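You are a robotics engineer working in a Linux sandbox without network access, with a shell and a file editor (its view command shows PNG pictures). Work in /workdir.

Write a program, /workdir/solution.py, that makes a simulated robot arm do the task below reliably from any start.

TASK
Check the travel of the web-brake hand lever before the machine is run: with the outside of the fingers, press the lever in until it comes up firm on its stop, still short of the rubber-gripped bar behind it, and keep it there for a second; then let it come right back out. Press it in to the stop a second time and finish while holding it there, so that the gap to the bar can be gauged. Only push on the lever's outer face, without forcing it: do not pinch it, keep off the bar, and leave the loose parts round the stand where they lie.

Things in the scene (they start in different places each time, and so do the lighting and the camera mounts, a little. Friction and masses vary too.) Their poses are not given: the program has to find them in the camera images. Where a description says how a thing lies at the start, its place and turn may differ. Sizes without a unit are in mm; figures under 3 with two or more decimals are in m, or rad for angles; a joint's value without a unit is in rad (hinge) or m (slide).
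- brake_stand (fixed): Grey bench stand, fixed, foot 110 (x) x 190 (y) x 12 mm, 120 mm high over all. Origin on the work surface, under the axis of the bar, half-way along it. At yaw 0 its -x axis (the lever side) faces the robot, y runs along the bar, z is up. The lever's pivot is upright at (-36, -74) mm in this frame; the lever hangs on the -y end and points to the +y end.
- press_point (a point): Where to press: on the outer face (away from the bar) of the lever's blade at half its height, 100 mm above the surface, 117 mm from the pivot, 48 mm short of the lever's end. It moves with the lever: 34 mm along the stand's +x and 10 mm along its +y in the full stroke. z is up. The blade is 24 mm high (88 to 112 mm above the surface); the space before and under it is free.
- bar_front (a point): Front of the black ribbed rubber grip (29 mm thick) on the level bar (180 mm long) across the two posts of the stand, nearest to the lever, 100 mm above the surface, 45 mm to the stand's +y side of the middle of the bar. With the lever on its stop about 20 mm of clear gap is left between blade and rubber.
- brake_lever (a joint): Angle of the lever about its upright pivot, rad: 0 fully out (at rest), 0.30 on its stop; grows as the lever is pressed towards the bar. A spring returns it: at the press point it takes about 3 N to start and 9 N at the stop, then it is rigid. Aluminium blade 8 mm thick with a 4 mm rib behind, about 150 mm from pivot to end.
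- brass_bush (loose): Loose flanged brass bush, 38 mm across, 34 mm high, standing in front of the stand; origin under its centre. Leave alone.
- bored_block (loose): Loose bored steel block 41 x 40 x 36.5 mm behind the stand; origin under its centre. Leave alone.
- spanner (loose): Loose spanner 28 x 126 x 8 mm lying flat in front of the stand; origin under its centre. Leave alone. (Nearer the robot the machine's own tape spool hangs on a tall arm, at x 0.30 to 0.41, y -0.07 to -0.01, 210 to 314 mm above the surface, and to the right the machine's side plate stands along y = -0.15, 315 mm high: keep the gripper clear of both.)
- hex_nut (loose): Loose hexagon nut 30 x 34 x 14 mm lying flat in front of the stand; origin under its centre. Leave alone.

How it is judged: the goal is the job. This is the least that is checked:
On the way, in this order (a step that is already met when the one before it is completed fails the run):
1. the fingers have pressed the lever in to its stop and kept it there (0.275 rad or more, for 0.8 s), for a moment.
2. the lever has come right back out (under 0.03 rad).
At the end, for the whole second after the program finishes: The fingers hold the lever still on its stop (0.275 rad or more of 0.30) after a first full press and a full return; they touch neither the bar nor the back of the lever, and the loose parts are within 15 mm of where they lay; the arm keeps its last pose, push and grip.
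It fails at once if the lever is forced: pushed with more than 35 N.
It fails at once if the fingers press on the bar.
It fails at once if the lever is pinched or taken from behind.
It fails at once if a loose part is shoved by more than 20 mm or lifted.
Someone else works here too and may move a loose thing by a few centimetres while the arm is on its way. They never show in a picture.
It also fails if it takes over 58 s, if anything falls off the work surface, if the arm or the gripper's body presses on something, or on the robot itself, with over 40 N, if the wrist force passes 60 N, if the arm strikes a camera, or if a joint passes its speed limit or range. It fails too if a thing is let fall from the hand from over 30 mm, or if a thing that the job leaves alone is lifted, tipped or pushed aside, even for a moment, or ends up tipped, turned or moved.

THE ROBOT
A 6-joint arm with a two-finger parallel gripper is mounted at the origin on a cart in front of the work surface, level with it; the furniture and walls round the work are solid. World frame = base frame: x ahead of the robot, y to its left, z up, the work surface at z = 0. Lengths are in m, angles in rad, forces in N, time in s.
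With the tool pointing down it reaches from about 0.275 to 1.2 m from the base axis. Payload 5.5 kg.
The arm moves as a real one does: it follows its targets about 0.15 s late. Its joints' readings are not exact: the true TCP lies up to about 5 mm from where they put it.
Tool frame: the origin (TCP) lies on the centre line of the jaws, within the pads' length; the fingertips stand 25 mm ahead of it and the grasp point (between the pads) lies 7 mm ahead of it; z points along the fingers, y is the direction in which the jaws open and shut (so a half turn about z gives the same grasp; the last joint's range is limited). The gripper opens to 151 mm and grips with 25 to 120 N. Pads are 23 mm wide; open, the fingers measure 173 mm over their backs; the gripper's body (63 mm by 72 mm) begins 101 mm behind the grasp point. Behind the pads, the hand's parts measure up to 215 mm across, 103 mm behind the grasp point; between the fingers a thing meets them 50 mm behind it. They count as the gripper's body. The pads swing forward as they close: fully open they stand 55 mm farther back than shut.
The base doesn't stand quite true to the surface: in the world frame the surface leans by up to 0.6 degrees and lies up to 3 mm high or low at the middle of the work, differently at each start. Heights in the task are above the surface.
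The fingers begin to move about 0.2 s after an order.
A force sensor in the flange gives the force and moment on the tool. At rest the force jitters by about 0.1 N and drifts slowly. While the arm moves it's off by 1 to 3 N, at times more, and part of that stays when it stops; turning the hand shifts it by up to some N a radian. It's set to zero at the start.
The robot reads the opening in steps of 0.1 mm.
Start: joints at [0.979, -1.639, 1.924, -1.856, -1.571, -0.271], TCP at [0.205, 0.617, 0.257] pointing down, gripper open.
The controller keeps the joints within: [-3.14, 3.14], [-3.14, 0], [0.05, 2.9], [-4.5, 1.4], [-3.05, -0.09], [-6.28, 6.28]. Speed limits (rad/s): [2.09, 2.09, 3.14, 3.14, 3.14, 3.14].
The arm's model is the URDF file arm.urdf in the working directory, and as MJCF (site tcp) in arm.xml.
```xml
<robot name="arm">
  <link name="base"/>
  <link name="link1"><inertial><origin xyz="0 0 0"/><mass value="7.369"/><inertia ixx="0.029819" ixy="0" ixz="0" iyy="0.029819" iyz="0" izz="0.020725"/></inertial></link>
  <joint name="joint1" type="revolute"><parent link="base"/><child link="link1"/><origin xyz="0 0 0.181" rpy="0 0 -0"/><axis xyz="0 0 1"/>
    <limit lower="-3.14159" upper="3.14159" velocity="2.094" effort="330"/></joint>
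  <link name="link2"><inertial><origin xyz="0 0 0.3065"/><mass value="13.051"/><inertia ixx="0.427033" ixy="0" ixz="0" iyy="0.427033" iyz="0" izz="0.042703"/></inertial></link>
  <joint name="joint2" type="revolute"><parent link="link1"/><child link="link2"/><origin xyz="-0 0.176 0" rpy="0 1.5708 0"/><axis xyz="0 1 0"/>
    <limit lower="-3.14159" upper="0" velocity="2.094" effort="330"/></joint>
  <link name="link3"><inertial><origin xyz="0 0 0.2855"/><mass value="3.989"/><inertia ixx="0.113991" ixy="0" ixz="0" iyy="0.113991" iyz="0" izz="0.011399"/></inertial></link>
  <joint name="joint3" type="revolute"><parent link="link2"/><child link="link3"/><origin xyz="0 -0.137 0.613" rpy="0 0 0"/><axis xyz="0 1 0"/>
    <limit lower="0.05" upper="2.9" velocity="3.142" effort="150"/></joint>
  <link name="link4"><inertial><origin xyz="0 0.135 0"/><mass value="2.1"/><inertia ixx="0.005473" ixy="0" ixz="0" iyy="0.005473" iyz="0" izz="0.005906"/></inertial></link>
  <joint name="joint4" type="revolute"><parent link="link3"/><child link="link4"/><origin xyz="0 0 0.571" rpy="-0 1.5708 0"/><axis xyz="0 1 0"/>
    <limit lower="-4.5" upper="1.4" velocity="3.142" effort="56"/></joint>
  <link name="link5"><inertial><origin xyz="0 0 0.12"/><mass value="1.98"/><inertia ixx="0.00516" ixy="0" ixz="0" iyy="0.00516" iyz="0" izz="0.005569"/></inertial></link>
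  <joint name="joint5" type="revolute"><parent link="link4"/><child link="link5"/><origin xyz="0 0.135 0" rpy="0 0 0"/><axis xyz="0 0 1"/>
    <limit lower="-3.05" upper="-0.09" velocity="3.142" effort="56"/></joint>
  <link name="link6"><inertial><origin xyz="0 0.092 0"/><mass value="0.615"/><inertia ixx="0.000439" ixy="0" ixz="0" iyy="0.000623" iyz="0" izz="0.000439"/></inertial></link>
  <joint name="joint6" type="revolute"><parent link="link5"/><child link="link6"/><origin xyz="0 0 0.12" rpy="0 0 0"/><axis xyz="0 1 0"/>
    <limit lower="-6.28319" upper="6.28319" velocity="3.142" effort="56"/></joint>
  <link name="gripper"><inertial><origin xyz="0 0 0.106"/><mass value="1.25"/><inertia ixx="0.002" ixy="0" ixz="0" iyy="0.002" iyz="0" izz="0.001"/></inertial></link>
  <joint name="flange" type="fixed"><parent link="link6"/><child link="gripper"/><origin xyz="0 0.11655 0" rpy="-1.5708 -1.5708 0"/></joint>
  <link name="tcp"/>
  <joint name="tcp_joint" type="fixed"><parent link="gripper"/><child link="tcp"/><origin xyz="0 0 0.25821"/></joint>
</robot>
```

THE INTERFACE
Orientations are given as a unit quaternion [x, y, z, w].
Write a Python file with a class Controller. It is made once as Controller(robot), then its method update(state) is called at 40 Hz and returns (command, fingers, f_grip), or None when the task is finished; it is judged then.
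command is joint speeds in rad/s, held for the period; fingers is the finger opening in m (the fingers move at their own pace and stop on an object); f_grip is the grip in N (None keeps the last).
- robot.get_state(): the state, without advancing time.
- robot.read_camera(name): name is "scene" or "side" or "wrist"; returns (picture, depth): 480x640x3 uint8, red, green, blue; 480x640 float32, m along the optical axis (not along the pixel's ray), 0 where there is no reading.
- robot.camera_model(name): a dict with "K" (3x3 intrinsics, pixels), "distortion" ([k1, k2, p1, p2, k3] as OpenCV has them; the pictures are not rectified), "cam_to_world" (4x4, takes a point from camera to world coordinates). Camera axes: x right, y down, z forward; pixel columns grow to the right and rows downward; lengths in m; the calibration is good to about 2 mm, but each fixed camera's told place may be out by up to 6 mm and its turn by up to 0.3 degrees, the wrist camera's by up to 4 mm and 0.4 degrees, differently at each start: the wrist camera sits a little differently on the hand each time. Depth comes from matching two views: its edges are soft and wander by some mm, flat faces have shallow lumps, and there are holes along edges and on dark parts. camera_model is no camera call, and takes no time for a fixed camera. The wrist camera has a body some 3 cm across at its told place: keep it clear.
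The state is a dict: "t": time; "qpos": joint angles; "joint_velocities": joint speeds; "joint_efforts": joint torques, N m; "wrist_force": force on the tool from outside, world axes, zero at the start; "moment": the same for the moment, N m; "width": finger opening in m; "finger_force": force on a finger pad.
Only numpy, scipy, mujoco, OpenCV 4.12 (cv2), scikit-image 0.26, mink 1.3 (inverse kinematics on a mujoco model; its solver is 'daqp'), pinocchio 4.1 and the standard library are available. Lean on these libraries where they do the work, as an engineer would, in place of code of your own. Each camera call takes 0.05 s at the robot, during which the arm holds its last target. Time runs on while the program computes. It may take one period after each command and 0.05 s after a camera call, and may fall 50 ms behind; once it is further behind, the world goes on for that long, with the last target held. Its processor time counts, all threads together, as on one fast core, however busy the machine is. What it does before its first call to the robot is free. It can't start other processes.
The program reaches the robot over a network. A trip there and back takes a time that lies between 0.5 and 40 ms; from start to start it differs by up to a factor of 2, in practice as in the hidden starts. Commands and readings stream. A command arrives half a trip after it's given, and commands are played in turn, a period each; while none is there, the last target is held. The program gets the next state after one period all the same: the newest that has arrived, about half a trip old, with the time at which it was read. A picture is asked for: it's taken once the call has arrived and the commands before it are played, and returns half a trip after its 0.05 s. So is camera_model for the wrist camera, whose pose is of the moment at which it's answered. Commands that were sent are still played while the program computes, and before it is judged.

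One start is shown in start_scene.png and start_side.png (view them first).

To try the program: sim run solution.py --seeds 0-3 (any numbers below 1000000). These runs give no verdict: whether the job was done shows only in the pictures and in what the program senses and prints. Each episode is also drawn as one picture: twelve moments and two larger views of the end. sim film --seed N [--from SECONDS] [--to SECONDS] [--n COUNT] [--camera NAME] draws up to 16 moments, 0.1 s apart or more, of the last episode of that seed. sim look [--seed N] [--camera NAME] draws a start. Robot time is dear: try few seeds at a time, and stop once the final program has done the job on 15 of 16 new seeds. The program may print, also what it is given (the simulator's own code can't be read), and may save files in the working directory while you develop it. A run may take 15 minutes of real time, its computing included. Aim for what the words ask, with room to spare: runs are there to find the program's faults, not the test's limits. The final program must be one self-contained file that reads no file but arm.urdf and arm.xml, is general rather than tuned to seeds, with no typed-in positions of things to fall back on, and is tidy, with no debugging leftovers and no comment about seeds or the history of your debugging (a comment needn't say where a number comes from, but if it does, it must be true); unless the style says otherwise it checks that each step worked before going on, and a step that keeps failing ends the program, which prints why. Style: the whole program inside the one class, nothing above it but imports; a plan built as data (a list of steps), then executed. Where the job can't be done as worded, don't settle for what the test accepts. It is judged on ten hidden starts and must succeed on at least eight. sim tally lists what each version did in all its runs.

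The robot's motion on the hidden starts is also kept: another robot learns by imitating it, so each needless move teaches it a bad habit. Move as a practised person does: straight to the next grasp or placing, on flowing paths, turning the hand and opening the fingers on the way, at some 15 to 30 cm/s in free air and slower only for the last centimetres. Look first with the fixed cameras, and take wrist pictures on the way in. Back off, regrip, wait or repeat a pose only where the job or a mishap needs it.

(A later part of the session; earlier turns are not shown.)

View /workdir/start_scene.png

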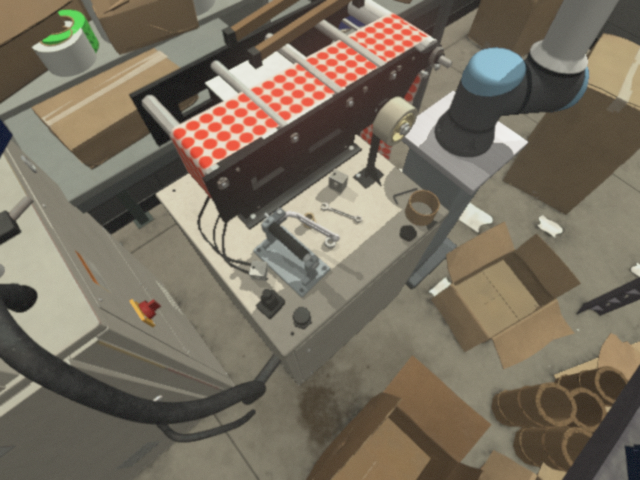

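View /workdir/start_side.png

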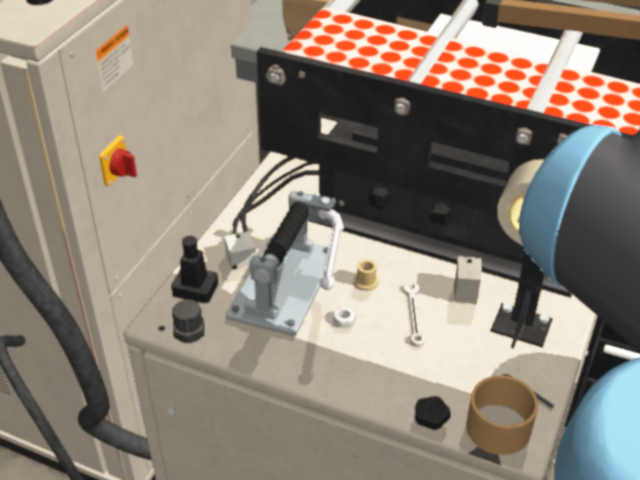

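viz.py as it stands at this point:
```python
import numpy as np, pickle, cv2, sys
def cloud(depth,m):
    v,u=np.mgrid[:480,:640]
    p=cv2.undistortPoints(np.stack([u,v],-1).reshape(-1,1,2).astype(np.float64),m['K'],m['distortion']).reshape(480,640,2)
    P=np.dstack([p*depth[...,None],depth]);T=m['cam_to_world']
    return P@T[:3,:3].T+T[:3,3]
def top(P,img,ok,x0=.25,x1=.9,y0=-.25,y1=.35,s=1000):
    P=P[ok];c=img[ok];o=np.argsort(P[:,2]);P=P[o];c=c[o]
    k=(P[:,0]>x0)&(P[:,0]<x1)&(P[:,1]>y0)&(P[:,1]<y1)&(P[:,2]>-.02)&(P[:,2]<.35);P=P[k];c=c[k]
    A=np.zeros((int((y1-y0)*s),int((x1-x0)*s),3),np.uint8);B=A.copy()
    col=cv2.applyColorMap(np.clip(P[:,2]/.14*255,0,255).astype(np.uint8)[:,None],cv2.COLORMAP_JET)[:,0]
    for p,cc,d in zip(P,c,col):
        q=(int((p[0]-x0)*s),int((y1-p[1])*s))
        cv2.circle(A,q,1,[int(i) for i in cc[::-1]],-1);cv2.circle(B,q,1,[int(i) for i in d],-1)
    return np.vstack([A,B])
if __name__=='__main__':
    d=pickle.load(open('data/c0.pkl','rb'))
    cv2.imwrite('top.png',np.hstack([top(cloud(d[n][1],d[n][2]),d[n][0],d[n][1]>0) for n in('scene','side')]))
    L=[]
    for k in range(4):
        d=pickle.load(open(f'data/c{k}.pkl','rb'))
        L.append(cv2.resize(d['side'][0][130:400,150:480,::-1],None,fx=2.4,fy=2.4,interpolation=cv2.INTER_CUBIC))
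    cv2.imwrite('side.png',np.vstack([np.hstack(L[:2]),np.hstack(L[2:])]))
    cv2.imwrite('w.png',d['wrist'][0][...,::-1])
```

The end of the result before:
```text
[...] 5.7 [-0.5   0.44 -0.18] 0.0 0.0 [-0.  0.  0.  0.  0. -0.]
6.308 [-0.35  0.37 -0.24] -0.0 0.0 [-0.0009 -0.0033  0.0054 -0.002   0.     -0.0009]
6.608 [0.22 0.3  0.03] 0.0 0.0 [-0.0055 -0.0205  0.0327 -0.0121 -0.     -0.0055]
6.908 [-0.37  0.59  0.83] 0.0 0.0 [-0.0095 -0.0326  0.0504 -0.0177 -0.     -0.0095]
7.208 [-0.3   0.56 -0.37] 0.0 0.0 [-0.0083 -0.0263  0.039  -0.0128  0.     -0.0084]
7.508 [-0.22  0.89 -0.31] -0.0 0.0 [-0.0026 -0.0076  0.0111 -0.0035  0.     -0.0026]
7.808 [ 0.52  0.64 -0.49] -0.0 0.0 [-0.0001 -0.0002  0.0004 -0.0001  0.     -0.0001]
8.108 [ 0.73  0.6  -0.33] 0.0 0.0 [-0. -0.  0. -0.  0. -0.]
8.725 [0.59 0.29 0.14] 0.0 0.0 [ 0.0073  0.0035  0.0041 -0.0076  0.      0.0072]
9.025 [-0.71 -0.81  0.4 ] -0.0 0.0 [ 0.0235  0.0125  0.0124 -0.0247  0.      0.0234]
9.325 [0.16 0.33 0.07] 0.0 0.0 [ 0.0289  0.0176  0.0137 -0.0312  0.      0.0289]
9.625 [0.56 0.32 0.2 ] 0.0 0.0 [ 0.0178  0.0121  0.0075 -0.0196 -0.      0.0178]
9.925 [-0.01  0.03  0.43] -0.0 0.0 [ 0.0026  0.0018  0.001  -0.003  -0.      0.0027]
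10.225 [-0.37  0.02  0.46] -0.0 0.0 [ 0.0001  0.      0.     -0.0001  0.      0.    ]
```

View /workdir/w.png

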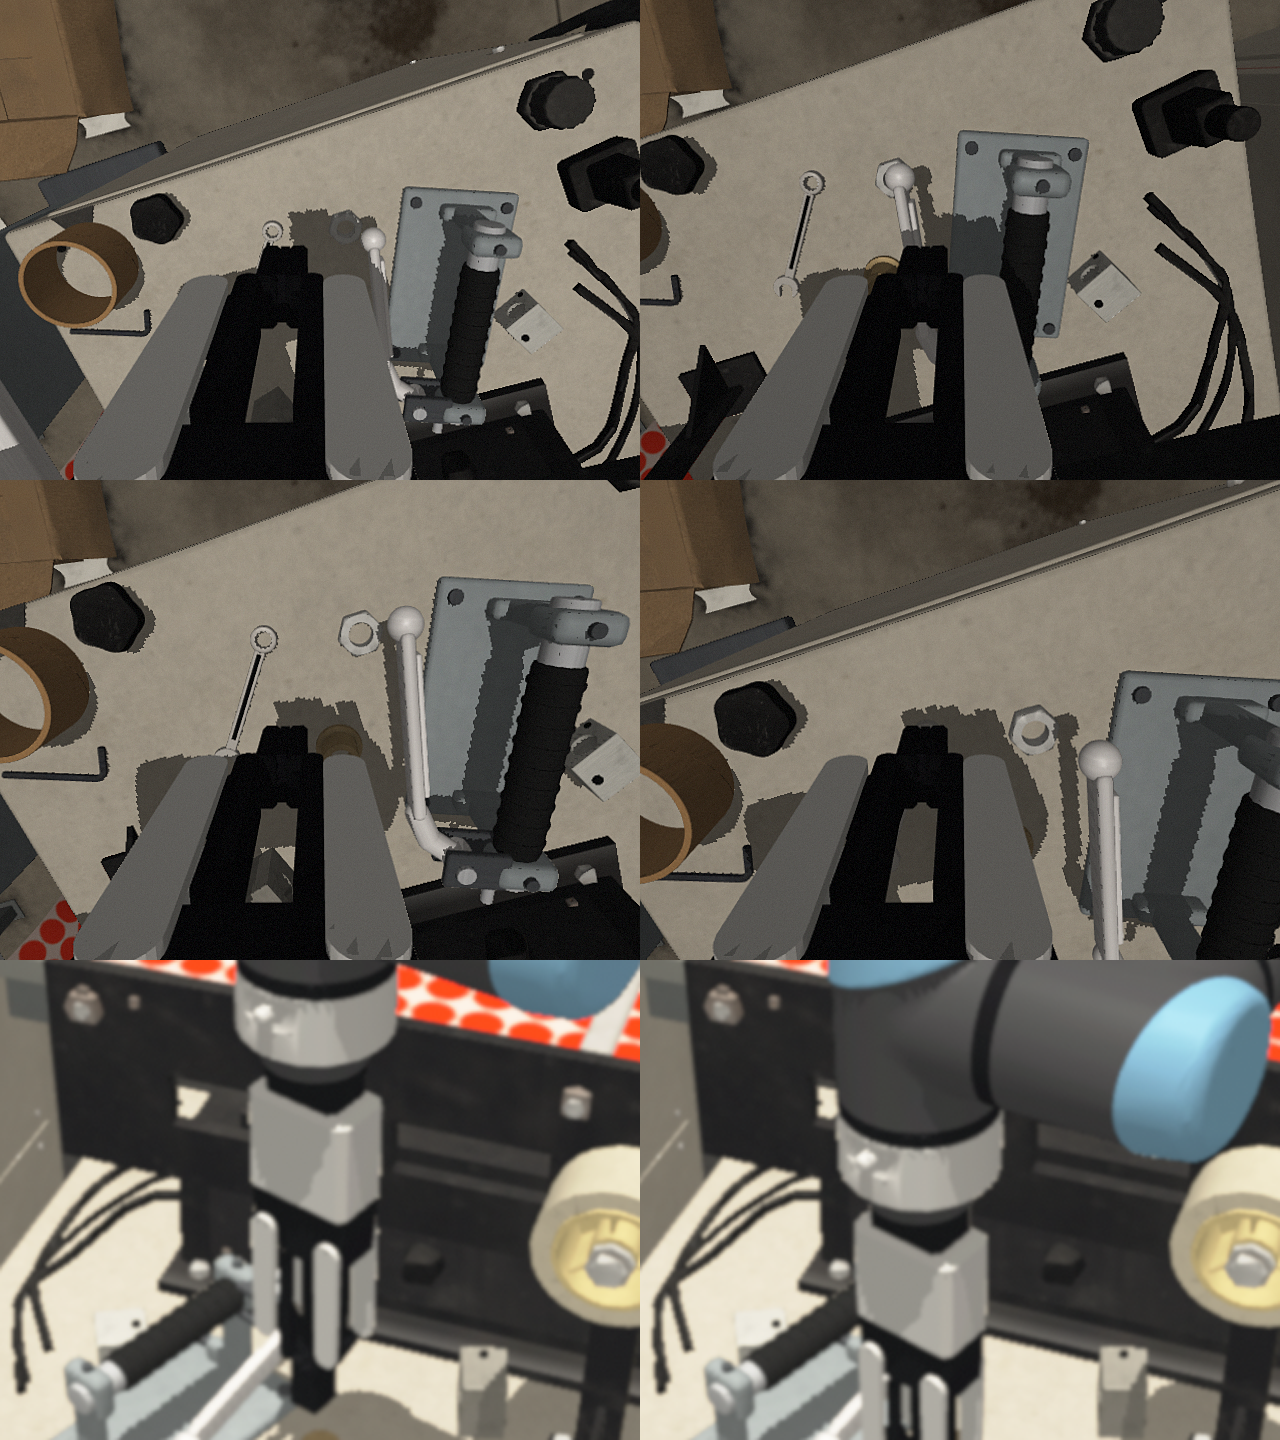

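```bash
cd /workdir; python3 - <<'E'
import pickle,cv2,numpy as np
from viz import *
p,l=pickle.load(open('data/ex.pkl','rb'))
def plot(ax,Pc,xr,yr,s):
    P,c=Pc
    A=np.full((int((yr[1]-yr[0])*s),int((xr[1]-xr[0])*s),3),255,np.uint8)
    for g in np.arange(-1,1,.01):
        col=(0,0,255) if abs(g)<1e-6 else (200,200,200) if round(g*100)%5 else (120,200,120)
        cv2.line(A,(int((g-xr[0])*s),0),(int((g-xr[0])*s),9999),col);cv2.line(A,(0,int((yr[1]-g)*s)),(9999,int((yr[1]-g)*s)),col)
    for a,b in zip(P,c): cv2.circle(A,(int((a[ax[0]]-xr[0])*s),int((yr[1]-a[ax[1]])*s)),1,[int(i) for i in b],-1)
    return A
d=p[2];img,dep,m=d['wrist'];P=cloud(dep,m)[dep>0];t,R=d['fk']
print(np.linalg.inv(np.r_[np.c_[R,t],[[0,0,0,1]]])@m['cam_to_world'])
Q=(P-t)@R;k=(abs(Q[:,0])<.04)&(abs(Q[:,1])<.07)&(Q[:,2]<.04);c=img[dep>0][k][:,::-1]*.7;Q=Q[k]*[1,1,-1]
A=np.hstack([plot((1,2),(Q,c),(-.06,.06),(-.04,.1),5000),plot((0,2),(Q,c),(-.06,.06),(-.04,.1),5000)])
cv2.imwrite('a.png',A)
# stand frame (rough)
th=np.radians(-22.5);Rz=np.array([[np.cos(th),-np.sin(th),0],[np.sin(th),np.cos(th),0],[0,0,1]])
S=(P-[.660,-.012,0])@Rz;k=(abs(S[:,0]+.02)<.11)&(abs(S[:,1])<.12)&(S[:,2]>.007)&(S[:,2]<.135);S=S[k];o=np.argsort(S[:,2]);S=S[o]
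c=cv2.applyColorMap(np.clip((S[:,2]-.06)/.07*255,0,255).astype(np.uint8)[:,None],cv2.COLORMAP_JET)[:,0]
cv2.imwrite('b.png',np.hstack([plot((0,1),(S,c),(-.13,.07),(-.12,.12),4000),plot((2,1),(S,c),(0,.14),(-.12,.12),4000)]))
E
```

View /workdir/a.png

View /workdir/b.png

View /workdir/pics/film_5_0.png

```text
[[-2.07137234e-04 -9.44876240e-01 -3.27427623e-01  8.79949784e-02]
 [ 9.99999954e-01 -1.23134110e-04 -2.77284880e-04  1.40447739e-02]
 [ 2.21682386e-04 -3.27427665e-01  9.44876222e-01 -1.98103461e-01]
 [ 0.00000000e+00  0.00000000e+00  0.00000000e+00  1.00000000e+00]]
```

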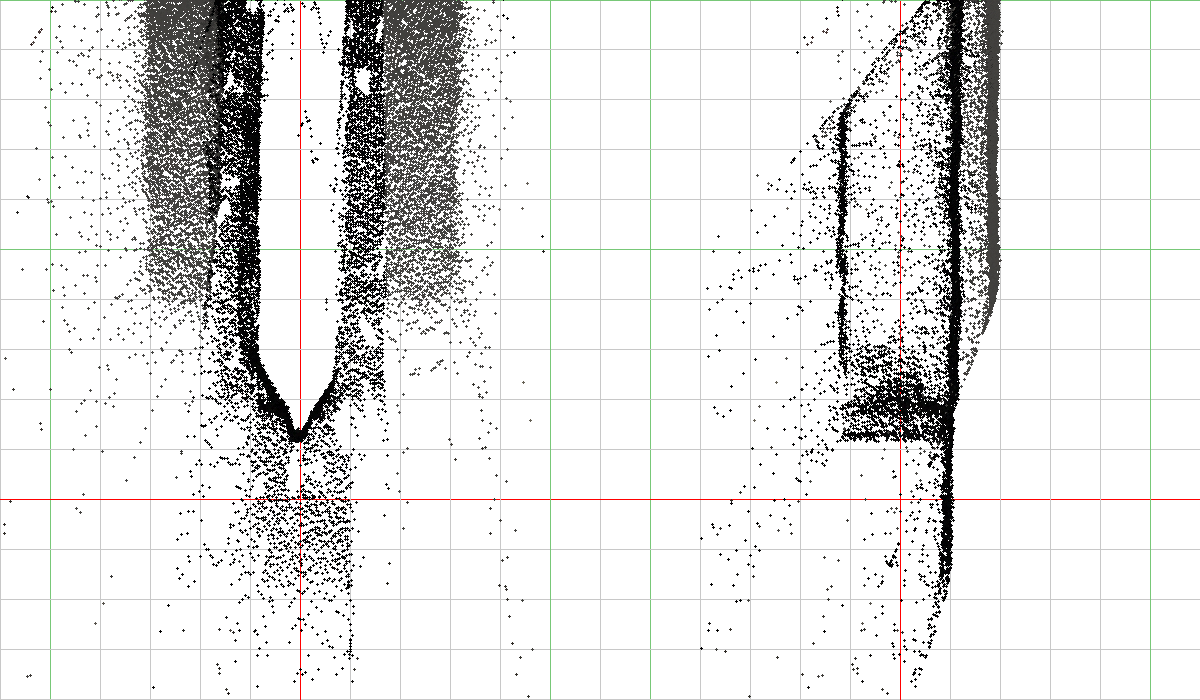

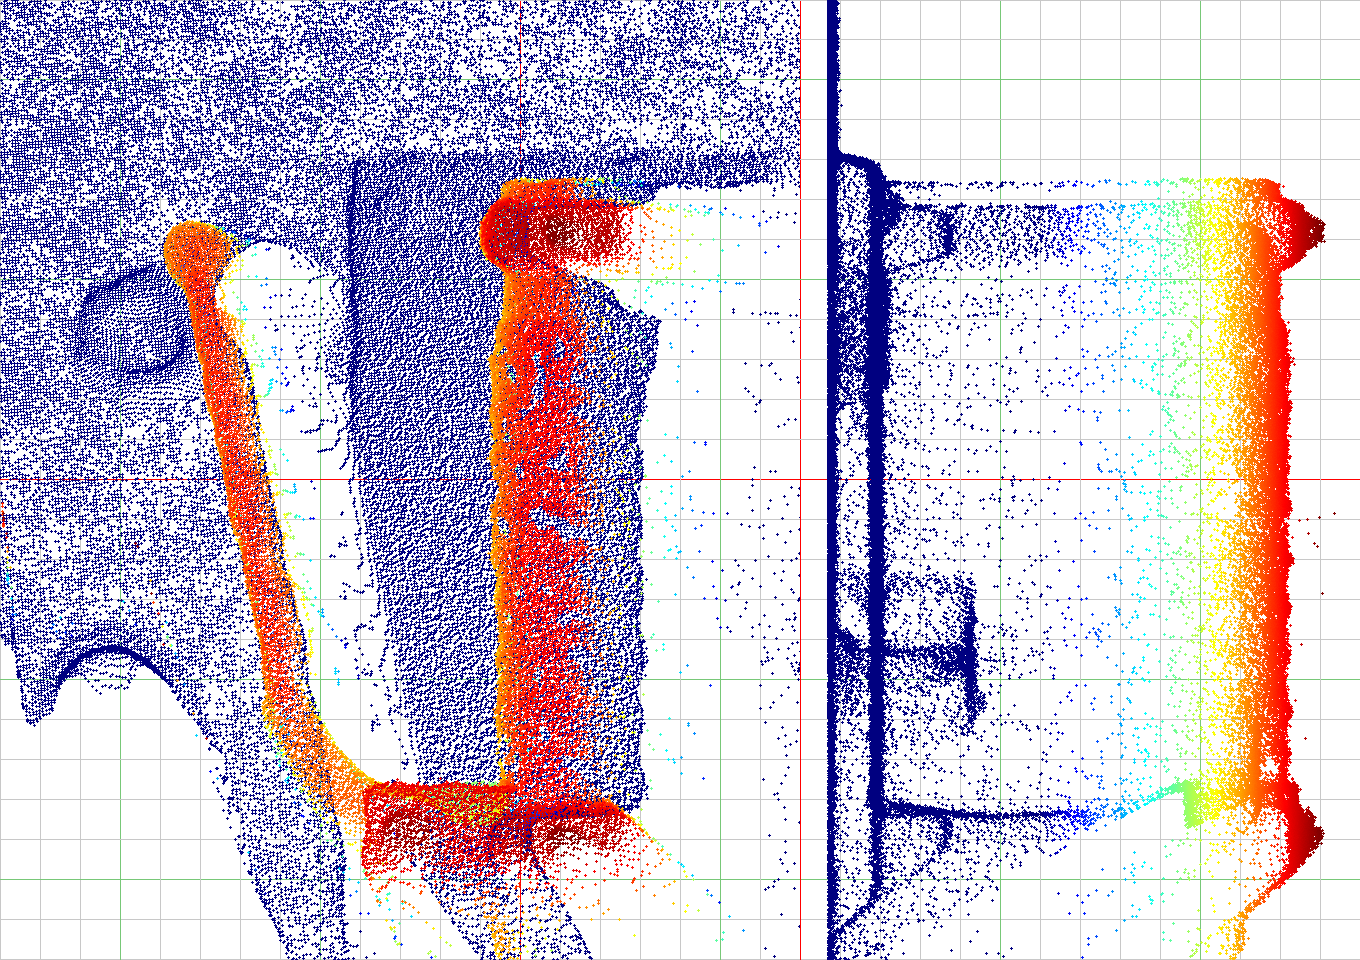

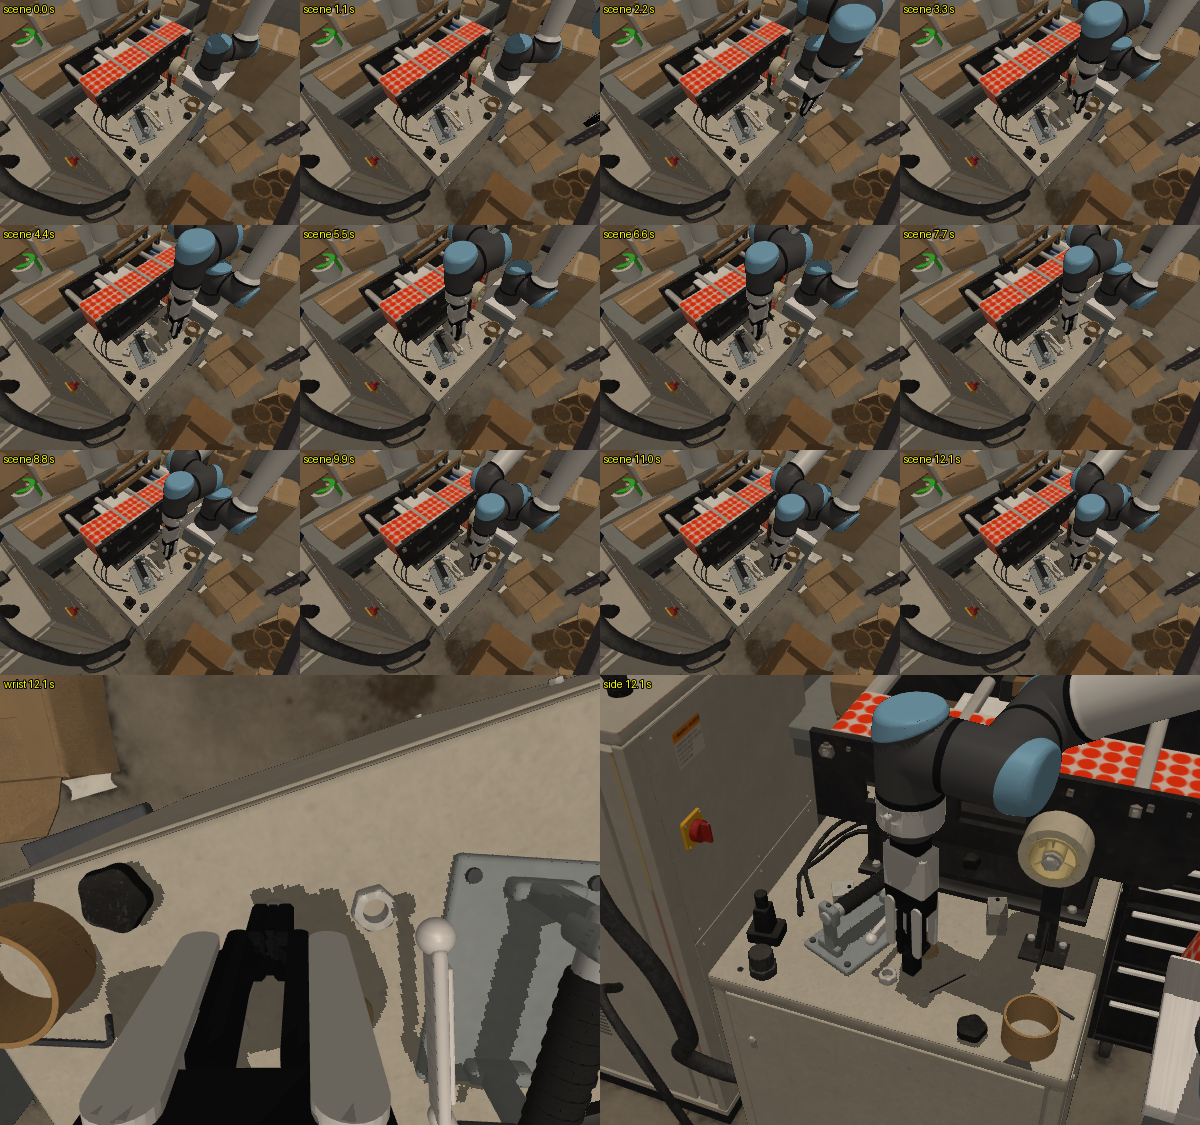

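```bash
cd /workdir; cat > solution.py <<'E'
import cv2
import mink
import mujoco
import numpy as np
from scipy.interpolate import BPoly, CubicHermiteSpline
from scipy.optimize import least_squares
from scipy.spatial.transform import Rotation


class Controller:
    """Presses the web-brake lever to its stop twice with the back of the shut fingers.

    The stand is found by fitting its shape to depth pictures. The hand points down and
    swings about the lever's pivot, so its place in the stroke is one number: the lever
    angle at which the finger would lie on the blade ("swing", negative in front of it).
    A "fit" is the array [x, y, z, yaw, lever angle] of the stand.
    """

    DT = 0.025
    TRIES = 3

    # The stand in its own frame, lever at rest
    PIVOT = np.array([-0.036, -0.074, 0.100])
    PRESS_POINT = np.array([-0.0854, 0.032, 0.100])
    RADIUS = 0.117
    BLADE_YAW = 0.183
    STOP = 0.30
    # Rounded boxes: centre, half sizes of the core, yaw, radius of the rounding
    STAND_SHAPE = [
        ((0.0, 0.0, 0.100), (0.0, 0.066, 0.0), 0.0, 0.0145),        # bar
        ((0.0, 0.074, 0.100), (0.012, 0.003, 0.015), 0.0, 0.005),   # post head, free end
        ((0.0, -0.074, 0.100), (0.012, 0.003, 0.015), 0.0, 0.005),  # post head, pivot end
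        ((-0.028, -0.074, 0.100), (0.016, 0.007, 0.015), 0.0, 0.002),  # pivot bracket
    ]
    LEVER_SHAPE = [
        ((-0.0765, 0.008, 0.100), (0.001, 0.055, 0.008), BLADE_YAW, 0.004),  # blade
        ((-0.087, 0.069, 0.100), (0.0, 0.0, 0.0), 0.0, 0.0095),              # ball end
        ((-0.056, -0.058, 0.100), (0.001, 0.013, 0.007), 0.75, 0.004),       # crank
    ]

    # The hand
    FINGER_BACK = 0.011     # centre line to the back of a shut finger
    TCP_RISE = 0.013        # TCP above the press point: the tips reach the blade's lower edge
    GRIP = 40.0

    # Motion and force
    TRAVEL_SPEED = 0.28
    TRAVEL_ACCEL = 0.5
    STROKE_SPEED = 0.05
    STROKE_ACCEL = 0.15
    CREEP_SPEED = 0.005
    CLEAR = -0.06           # swing at which the finger stands free of the lever
    STOP_DOUBT = 0.05       # how far from its fitted place the stop may be felt, rad
    FIRM_FORCE = 13.0
    HOLD_FORCE = 16.0
    MAX_FORCE = 27.0
    FORCE_GAIN = 0.00012    # m/s per N

    def __init__(self, robot):
        self.robot = robot
        model = mujoco.MjModel.from_xml_path("arm.xml")
        self.target = mink.Configuration(model)
        self.probe = mink.Configuration(model)
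        self.task = mink.FrameTask("tcp", "site", position_cost=1.0, orientation_cost=0.5)
        speeds = {f"joint{i}": 1.5 for i in range(1, 7)}
        self.limits = [mink.ConfigurationLimit(model), mink.VelocityLimit(model, speeds)]
        self.rng = np.random.default_rng(0)
        self.state = None
        self.fit = None
        self.wrist = None
        self.swing = None
        self.speed = 0.0
        self.felt_stop = None
        self.force_zero = np.zeros(3)
        self.plan = [
            ("find the stand", self.find_stand, {}),
            ("reach to the lever", self.reach, {}),
            ("first press", self.press, {"hold": 1.1}),
            ("let the lever out", self.release, {}),
            ("second press", self.press, {"hold": 0.4}),
        ]
        self.runner = self.execute()

    # ---------------------------------------------------------------- execution

    def update(self, state):
        if self.state is None:
            self.target.update(state["qpos"])
        self.state = state
        command = next(self.runner, None)
        return None if command is None else (command, 0.0, self.GRIP)

    def execute(self):
        """Runs the plan. A step yields joint speeds and returns what went wrong, if anything."""
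        for name, step, arguments in self.plan:
            for _ in range(self.TRIES):
                fault = yield from step(**arguments)
                if fault is None:
                    break
                print(f"{name}: {fault}")
                if self.swing is not None:
                    yield from self.swing_to(self.CLEAR)
            else:
                print(f"Stopped: '{name}' failed {self.TRIES} times, last because {fault}.")
                return
        print("Done: the lever is held on its stop.")

    # -------------------------------------------------------------------- steps

    def find_stand(self):
        """Locates the stand with the two fixed cameras."""
        yield from ()
        clouds = []
        for name, stride in (("scene", 1), ("side", 2)):
            lens = self.lens(self.robot.camera_model(name), stride)
            points = self.cloud(self.robot.read_camera(name)[1], lens, lens["pose"])
            clouds.append(self.level(points))
        if any(cloud is None for cloud in clouds):
            return "the work surface is not in view"
        points = np.vstack(clouds)
        self.fit, cover = self.refine(points, self.search(points))
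        if cover < 0.6:
            return f"nothing looks like the stand (match {cover:.2f})"
        self.wrist = self.lens(self.robot.camera_model("wrist"), 3)
        self.wrist["mount"] = np.linalg.inv(self.tcp(self.state["qpos"])) @ self.wrist["pose"]

    def reach(self):
        """One curve to just in front of the blade, corrected by a wrist picture on the way."""
        start = self.tcp(self.target.q)
        start_yaw = np.arctan2(start[1, 1], start[0, 1])
        goal, goal_yaw = self.hand_at(self.CLEAR)
        heading = self.hand_at(self.CLEAR + 0.01)[0] - goal
        span = np.linalg.norm(goal - start[:3, 3])
        gate = goal - min(0.12, span / 2) * heading / np.linalg.norm(heading)
        gate[2] += min(0.03, span / 10)
        u = np.linspace(0, 1, 300)
        corners = np.array([start[:3, 3], (start[:3, 3] + gate) / 2, gate, goal])
        path = BPoly(corners[:, None], [0, 1])(u)
        along = np.r_[0, np.cumsum(np.linalg.norm(np.diff(path, axis=0), axis=1))]

        left, speed, seen_at, forces = along[-1], 0.0, None, []
        shift, turn = np.zeros(3), 0.0
        while left > 0:
            if seen_at is None and left < 0.085:
                fit, cover = yield from self.look()
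                if cover < 0.6 or np.linalg.norm(fit[:3] - self.fit[:3]) > 0.03:
                    return f"the wrist camera does not confirm the stand (match {cover:.2f})"
                self.fit, seen_at = fit, left
                point, yaw = self.hand_at(self.CLEAR)
                shift, turn = point - goal, yaw - goal_yaw
            braking = np.sqrt(self.STROKE_SPEED ** 2 + 2 * self.STROKE_ACCEL * left)
            speed = min(speed + self.TRAVEL_ACCEL * self.DT, self.TRAVEL_SPEED, braking)
            left = max(left - speed * self.DT, 0.0)
            done = along[-1] - left
            blend = 0.0 if seen_at is None else self.ease(1 - left / seen_at)
            point = np.array([np.interp(done, along, axis) for axis in path.T])
            yaw = start_yaw + (goal_yaw - start_yaw) * self.ease(done / along[-1])
            yield self.track(point + blend * shift, yaw + blend * turn)
            forces.append(self.state["wrist_force"])
            if np.linalg.norm(forces[-1]) > self.FIRM_FORCE:
                return "the hand met something on the way"
        if self.state["width"] > 0.003:
            return "the fingers did not shut"
        self.force_zero = np.mean(forces[-12:], axis=0)
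        self.swing, self.speed = self.CLEAR, speed

    def press(self, hold):
        """Swings the lever in, feels for the stop and stays on it for `hold` seconds."""
        if self.felt_stop is None:
            creep_from = self.STOP - self.STOP_DOUBT
        else:
            creep_from = self.felt_stop - 0.01
        while self.push() < self.FIRM_FORCE:
            if self.swing > self.STOP + 2 * self.STOP_DOUBT:
                return "no firm stop was felt"
            left = max(creep_from - self.swing, 0.0) * self.RADIUS
            braking = np.sqrt(self.CREEP_SPEED ** 2 + self.STROKE_ACCEL * left)
            yield self.advance(min(self.speed + self.STROKE_ACCEL * self.DT,
                                   self.STROKE_SPEED, braking))
        touched = self.measured_swing()
        if touched < self.STOP - 2 * self.STOP_DOUBT:
            return f"the lever is firm too early, at {touched:.2f} rad"

        began = firm_since = self.state["t"]
        while self.state["t"] - firm_since < hold:
            force = self.push()
            if force > self.MAX_FORCE:
                return f"the push rose to {force:.0f} N"
            if force < self.FIRM_FORCE - 1:
                firm_since = self.state["t"]
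            if self.state["t"] - began > hold + 3:
                return "the push on the stop does not stay firm"
            yield self.advance(self.FORCE_GAIN * (self.HOLD_FORCE - force))
        self.speed = 0.0
        angle = yield from self.lever_angle()
        if angle is None or angle < 0.275:
            return f"the lever is not seen on its stop (angle {angle})"
        self.felt_stop = touched
        print(f"On the stop: {angle:.3f} rad, {self.push():.1f} N")

    def release(self):
        """Follows the lever out until the finger is off it, and checks that it is home."""
        yield from self.swing_to(self.felt_stop - self.STOP + self.CLEAR)
        for _ in range(20):
            if self.measured_swing() < self.felt_stop - self.STOP + self.CLEAR / 2:
                break
            yield np.zeros(6)
        angle = yield from self.lever_angle()
        if angle is None or angle > 0.03:
            return f"the lever is not seen right out (angle {angle})"
        print(f"Right out: {angle:.3f} rad, {self.push():.1f} N")

    # ------------------------------------------------------------------- motion

    @staticmethod
    def ease(u):
        return u * u * (3 - 2 * u)

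    @staticmethod
    def turn(yaw):
        return Rotation.from_euler("z", yaw).as_matrix()

    def tcp(self, q):
        self.probe.update(q)
        return self.probe.get_transform_frame_to_world("tcp", "site").as_matrix()

    def hand_at(self, swing):
        """TCP position and yaw of the push (the tool's y axis) at a place in the stroke."""
        yaw = self.fit[3]
        offset = self.turn(self.BLADE_YAW) @ [-self.FINGER_BACK, 0.0, self.TCP_RISE]
        local = self.PIVOT + self.turn(-swing) @ (self.PRESS_POINT + offset - self.PIVOT)
        return self.fit[:3] + self.turn(yaw) @ local, yaw + self.BLADE_YAW - swing

    def track(self, point, yaw):
        """Joint speeds that bring the arm's target to a pose with the fingers pointing down."""
        rotation = self.turn(yaw) @ np.array([[0, 1, 0], [1, 0, 0], [0, 0, -1]])
        self.task.set_target(
            mink.SE3.from_rotation_and_translation(mink.SO3.from_matrix(rotation), point))
        command = mink.solve_ik(self.target, [self.task], self.DT, "daqp", limits=self.limits)
        self.target.integrate_inplace(command, self.DT)
        return command

    def advance(self, speed):
        """One period along the stroke; speed is that of the press point."""
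        self.speed = speed
        self.swing += speed * self.DT / self.RADIUS
        return self.track(*self.hand_at(self.swing))

    def swing_to(self, goal):
        start = self.swing
        duration = 0.3 + abs(goal - start) * self.RADIUS / self.STROKE_SPEED
        for u in np.linspace(0, 1, int(duration / self.DT))[1:]:
            step = start + (goal - start) * self.ease(u) - self.swing
            yield self.advance(step * self.RADIUS / self.DT)
        self.speed = 0.0

    def measured_swing(self):
        """Where the hand is in the stroke by its joint readings, which trail the target."""
        pivot = self.fit[:3] + self.turn(self.fit[3]) @ self.PIVOT
        now = self.tcp(self.state["qpos"])[:3, 3] - pivot
        rest = self.hand_at(0.0)[0] - pivot
        return np.angle(complex(*rest[:2]) / complex(*now[:2]))

    def push(self):
        """Force of the finger on the blade."""
        normal = self.turn(self.hand_at(self.swing)[1])[:, 0]
        return float((self.force_zero - self.state["wrist_force"]) @ normal)

    # --------------------------------------------------------------- perception

    @staticmethod
    def lens(model, stride):
        """Undistorted rays of every `stride`-th pixel, with the camera's pose."""
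        pixels = np.stack(np.meshgrid(np.arange(0.0, 640, stride), np.arange(0.0, 480, stride)), -1)
        flat = cv2.undistortPoints(pixels.reshape(-1, 1, 2), model["K"], model["distortion"])
        rays = cv2.convertPointsToHomogeneous(flat).reshape(*pixels.shape[:2], 3)
        return {"rays": rays, "stride": stride, "pose": model["cam_to_world"]}

    @staticmethod
    def cloud(depth, lens, pose):
        """World points of a depth picture, without the smear across depth edges."""
        step = lens["stride"]
        spread = cv2.morphologyEx(depth, cv2.MORPH_GRADIENT, np.ones((3, 3)))[::step, ::step]
        depth = depth[::step, ::step]
        keep = (depth > 0) & (spread < 0.025 * depth)
        return (lens["rays"][keep] * depth[keep, None]) @ pose[:3, :3].T + pose[:3, 3]

    def level(self, points):
        """Points within the arm's reach ahead, with z as height above the work surface."""
        points = points[(points[:, 0] > 0.275) & (points[:, 0] < 1.1) & (abs(points[:, 1]) < 0.5)]
        basis = np.c_[points[:, :2], np.ones(len(points))]
        height = points[:, 2]
        for band in (0.02, 0.006, 0.003):
            flat = abs(height) < band
            if flat.sum() < 500:
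                return None
            height = points[:, 2] - basis @ np.linalg.lstsq(basis[flat], points[flat, 2])[0]
        return np.c_[points[:, :2], height]

    def distance(self, points, fit):
        """Signed distances of world points to the stand's fixed top and to its lever."""
        local = (points - fit[:3]) @ self.turn(fit[3])
        swung = self.PIVOT + (local - self.PIVOT) @ self.turn(-fit[4])
        return self.to_shape(local, self.STAND_SHAPE), self.to_shape(swung, self.LEVER_SHAPE)

    def to_shape(self, points, boxes):
        distances = []
        for centre, half, yaw, radius in boxes:
            local = points - centre
            excess = abs(local @ self.turn(yaw) if yaw else local) - half
            distances.append(np.linalg.norm(np.maximum(excess, 0), axis=1) - radius)
        return np.min(distances, axis=0)

    def search(self, points):
        """Rough fit: matches the stand's outline to a plan view of what is at the bar's height."""
        cell, half = 0.004, 30
        corner = points[:, :2].min(axis=0) - half * cell
        index = np.round((points[:, :2] - corner) / cell).astype(int)
        view = np.zeros(index.max(axis=0) + half + 1, np.float32)
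        view[tuple(index[abs(points[:, 2] - 0.105) < 0.02].T)] = 1
        view[tuple(index[points[:, 2] > 0.14].T)] = 0
        grid = np.mgrid[-half:half + 1, -half:half + 1].reshape(2, -1).T * cell
        grid = np.c_[grid, np.full(len(grid), self.PIVOT[2])]
        outline = np.minimum(*self.distance(grid, np.zeros(5))).reshape(2 * half + 1, -1)
        pattern = np.select([outline < 0.002, outline < 0.008, outline < 0.025], [1, 0, -0.5])
        matches = []
        for degrees in range(-80, 81, 5):
            spin = cv2.getRotationMatrix2D((half, half), degrees, 1)
            turned = cv2.warpAffine(pattern.astype(np.float32), spin, pattern.shape)
            _, score, _, place = cv2.minMaxLoc(cv2.matchTemplate(view, turned, cv2.TM_CCORR))
            matches.append((score, *(corner + (np.array(place[::-1]) + half) * cell), degrees))
        _, x, y, degrees = max(matches)
        return np.array([x, y, 0.0, np.radians(degrees), 0.0])

    def refine(self, points, guess):
        """Fits the stand's pose; also returns the share of nearby points that lie on it."""
        points = points[abs(points[:, 2] - guess[2] - 0.107) < 0.025]
        points = points[np.minimum(*self.distance(points, guess)) < 0.02]
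        if len(points) < 100:
            return guess, 0.0
        points = self.rng.permutation(points)[:400]
        result = least_squares(
            lambda pose: np.minimum(*self.distance(points, np.r_[pose, guess[4]])),
            guess[:4], loss="cauchy", f_scale=0.002, x_scale=[0.01, 0.01, 0.01, 0.1],
            ftol=1e-3, max_nfev=15)
        return np.r_[result.x, guess[4]], np.mean(abs(result.fun) < 0.004)

    def wrist_cloud(self):
        """What the wrist camera sees, without the hand, placed by the joints at the exposure."""
        before = self.state
        depth = self.robot.read_camera("wrist")[1]
        after = self.robot.get_state()
        joints = CubicHermiteSpline(
            [before["t"], after["t"]], [before["qpos"], after["qpos"]],
            [before["joint_velocities"], after["joint_velocities"]])
        hand = self.tcp(joints(max(after["t"] - 0.05, before["t"])))
        points = self.cloud(depth, self.wrist, self.wrist["mount"])
        points = points[(points[:, 2] > 0.03) | (abs(points[:, :2]) > [0.02, 0.017]).any(axis=1)]
        return points @ hand[:3, :3].T + hand[:3, 3]

    def look(self):
        yield from ()
        return self.refine(self.wrist_cloud(), self.fit)

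    def lever_angle(self):
        """The lever's angle as the wrist camera sees it, or None."""
        yield from ()
        points = self.wrist_cloud()
        points = points[abs(points[:, 2] - self.fit[2] - 0.107) < 0.01]
        points = self.rng.permutation(points[self.distance(points, self.fit)[0] > 0.01])[:400]

        def gaps(angle):
            return self.distance(points, np.r_[self.fit[:4], angle])[1]

        rough = max(np.arange(0, self.STOP + 0.01, 0.03), key=lambda a: np.sum(abs(gaps(a)) < 0.003))
        points = points[abs(gaps(rough)) < 0.006]
        if len(points) < 20:
            return None
        return round(least_squares(gaps, [rough], loss="cauchy", f_scale=0.002, ftol=1e-3).x[0], 3)
E
cat > off.py <<'E'
import pickle,time,numpy as np
from solution import Controller
np.set_printoptions(precision=4,suppress=True,linewidth=150)
class R:
    def __init__(s,d): s.d=d
    def read_camera(s,n): return s.d[n][:2]
    def camera_model(s,n): return s.d[n][2]
    def get_state(s): return dict(s.d['st'],t=s.d['st']['t']+.07)
for k in (1,2,3,0):
    d=pickle.load(open(f'data/c{k}.pkl','rb'));c=Controller(R(d));c.state=d['st']
    o=c.refine
    def rf(p,g,o=o):
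        t=time.time();r=o(p,g);print('  guess',g,'fit',*r,round(time.time()-t,3));return r
    c.refine=rf
    t=time.time();print(list(c.find_stand()),time.time()-t)
f0=c.fit
for d in pickle.load(open('data/ex.pkl','rb'))[0]:
    c.robot=R(d);c.state=d['st'];c.fit=f0
    t=time.time();p=c.wrist_cloud();print(time.time()-t);c.fit=c.refine(p,c.fit)[0]
    t=time.time()
    try: next(c.lever_angle())
    except StopIteration as e: print('angle',e.value,time.time()-t)
E
OMP_NUM_THREADS=1 python3 off.py
```

```text
  guess [0.679  0.0282 0.     0.0873 0.    ] fit [ 0.6791  0.0267 -0.001   0.051   0.    ] 0.8425 0.008
[] 0.09407210350036621
  guess [ 0.671  -0.016   0.     -0.4363  0.    ] fit [ 0.6688 -0.0159 -0.002  -0.4154  0.    ] 0.77 0.009
[] 0.09771943092346191
  guess [ 0.667   0.016   0.     -0.0873  0.    ] fit [ 0.6664  0.015  -0.001  -0.0801  0.    ] 0.8875 0.008
[] 0.10308241844177246
  guess [ 0.659  -0.016   0.     -0.4363  0.    ] fit [ 0.6611 -0.0179 -0.0012 -0.3956  0.    ] 0.91 0.007
[] 0.10060930252075195
0.00287628173828125
  guess [ 0.6611 -0.0179 -0.0012 -0.3956  0.    ] fit [ 0.6624 -0.0269  0.0075 -0.4047  0.    ] 0.9775 0.011
angle -0.019 0.006044149398803711
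0.0024051666259765625
  guess [ 0.6611 -0.0179 -0.0012 -0.3956  0.    ] fit [ 0.6633 -0.0253  0.0068 -0.3881  0.    ] 0.9975 0.008
angle -0.006 0.006201982498168945
0.0024902820587158203
  guess [ 0.6611 -0.0179 -0.0012 -0.3956  0.    ] fit [ 0.6628 -0.0268  0.0065 -0.3942  0.    ] 0.9925 0.01
angle -0.008 0.006455898284912109
0.0023927688598632812
  guess [ 0.6611 -0.0179 -0.0012 -0.3956  0.    ] fit [ 0.6633 -0.0256  0.007  -0.3942  0.    ] 0.995 0.008
angle -0.004 0.006497621536254883
```

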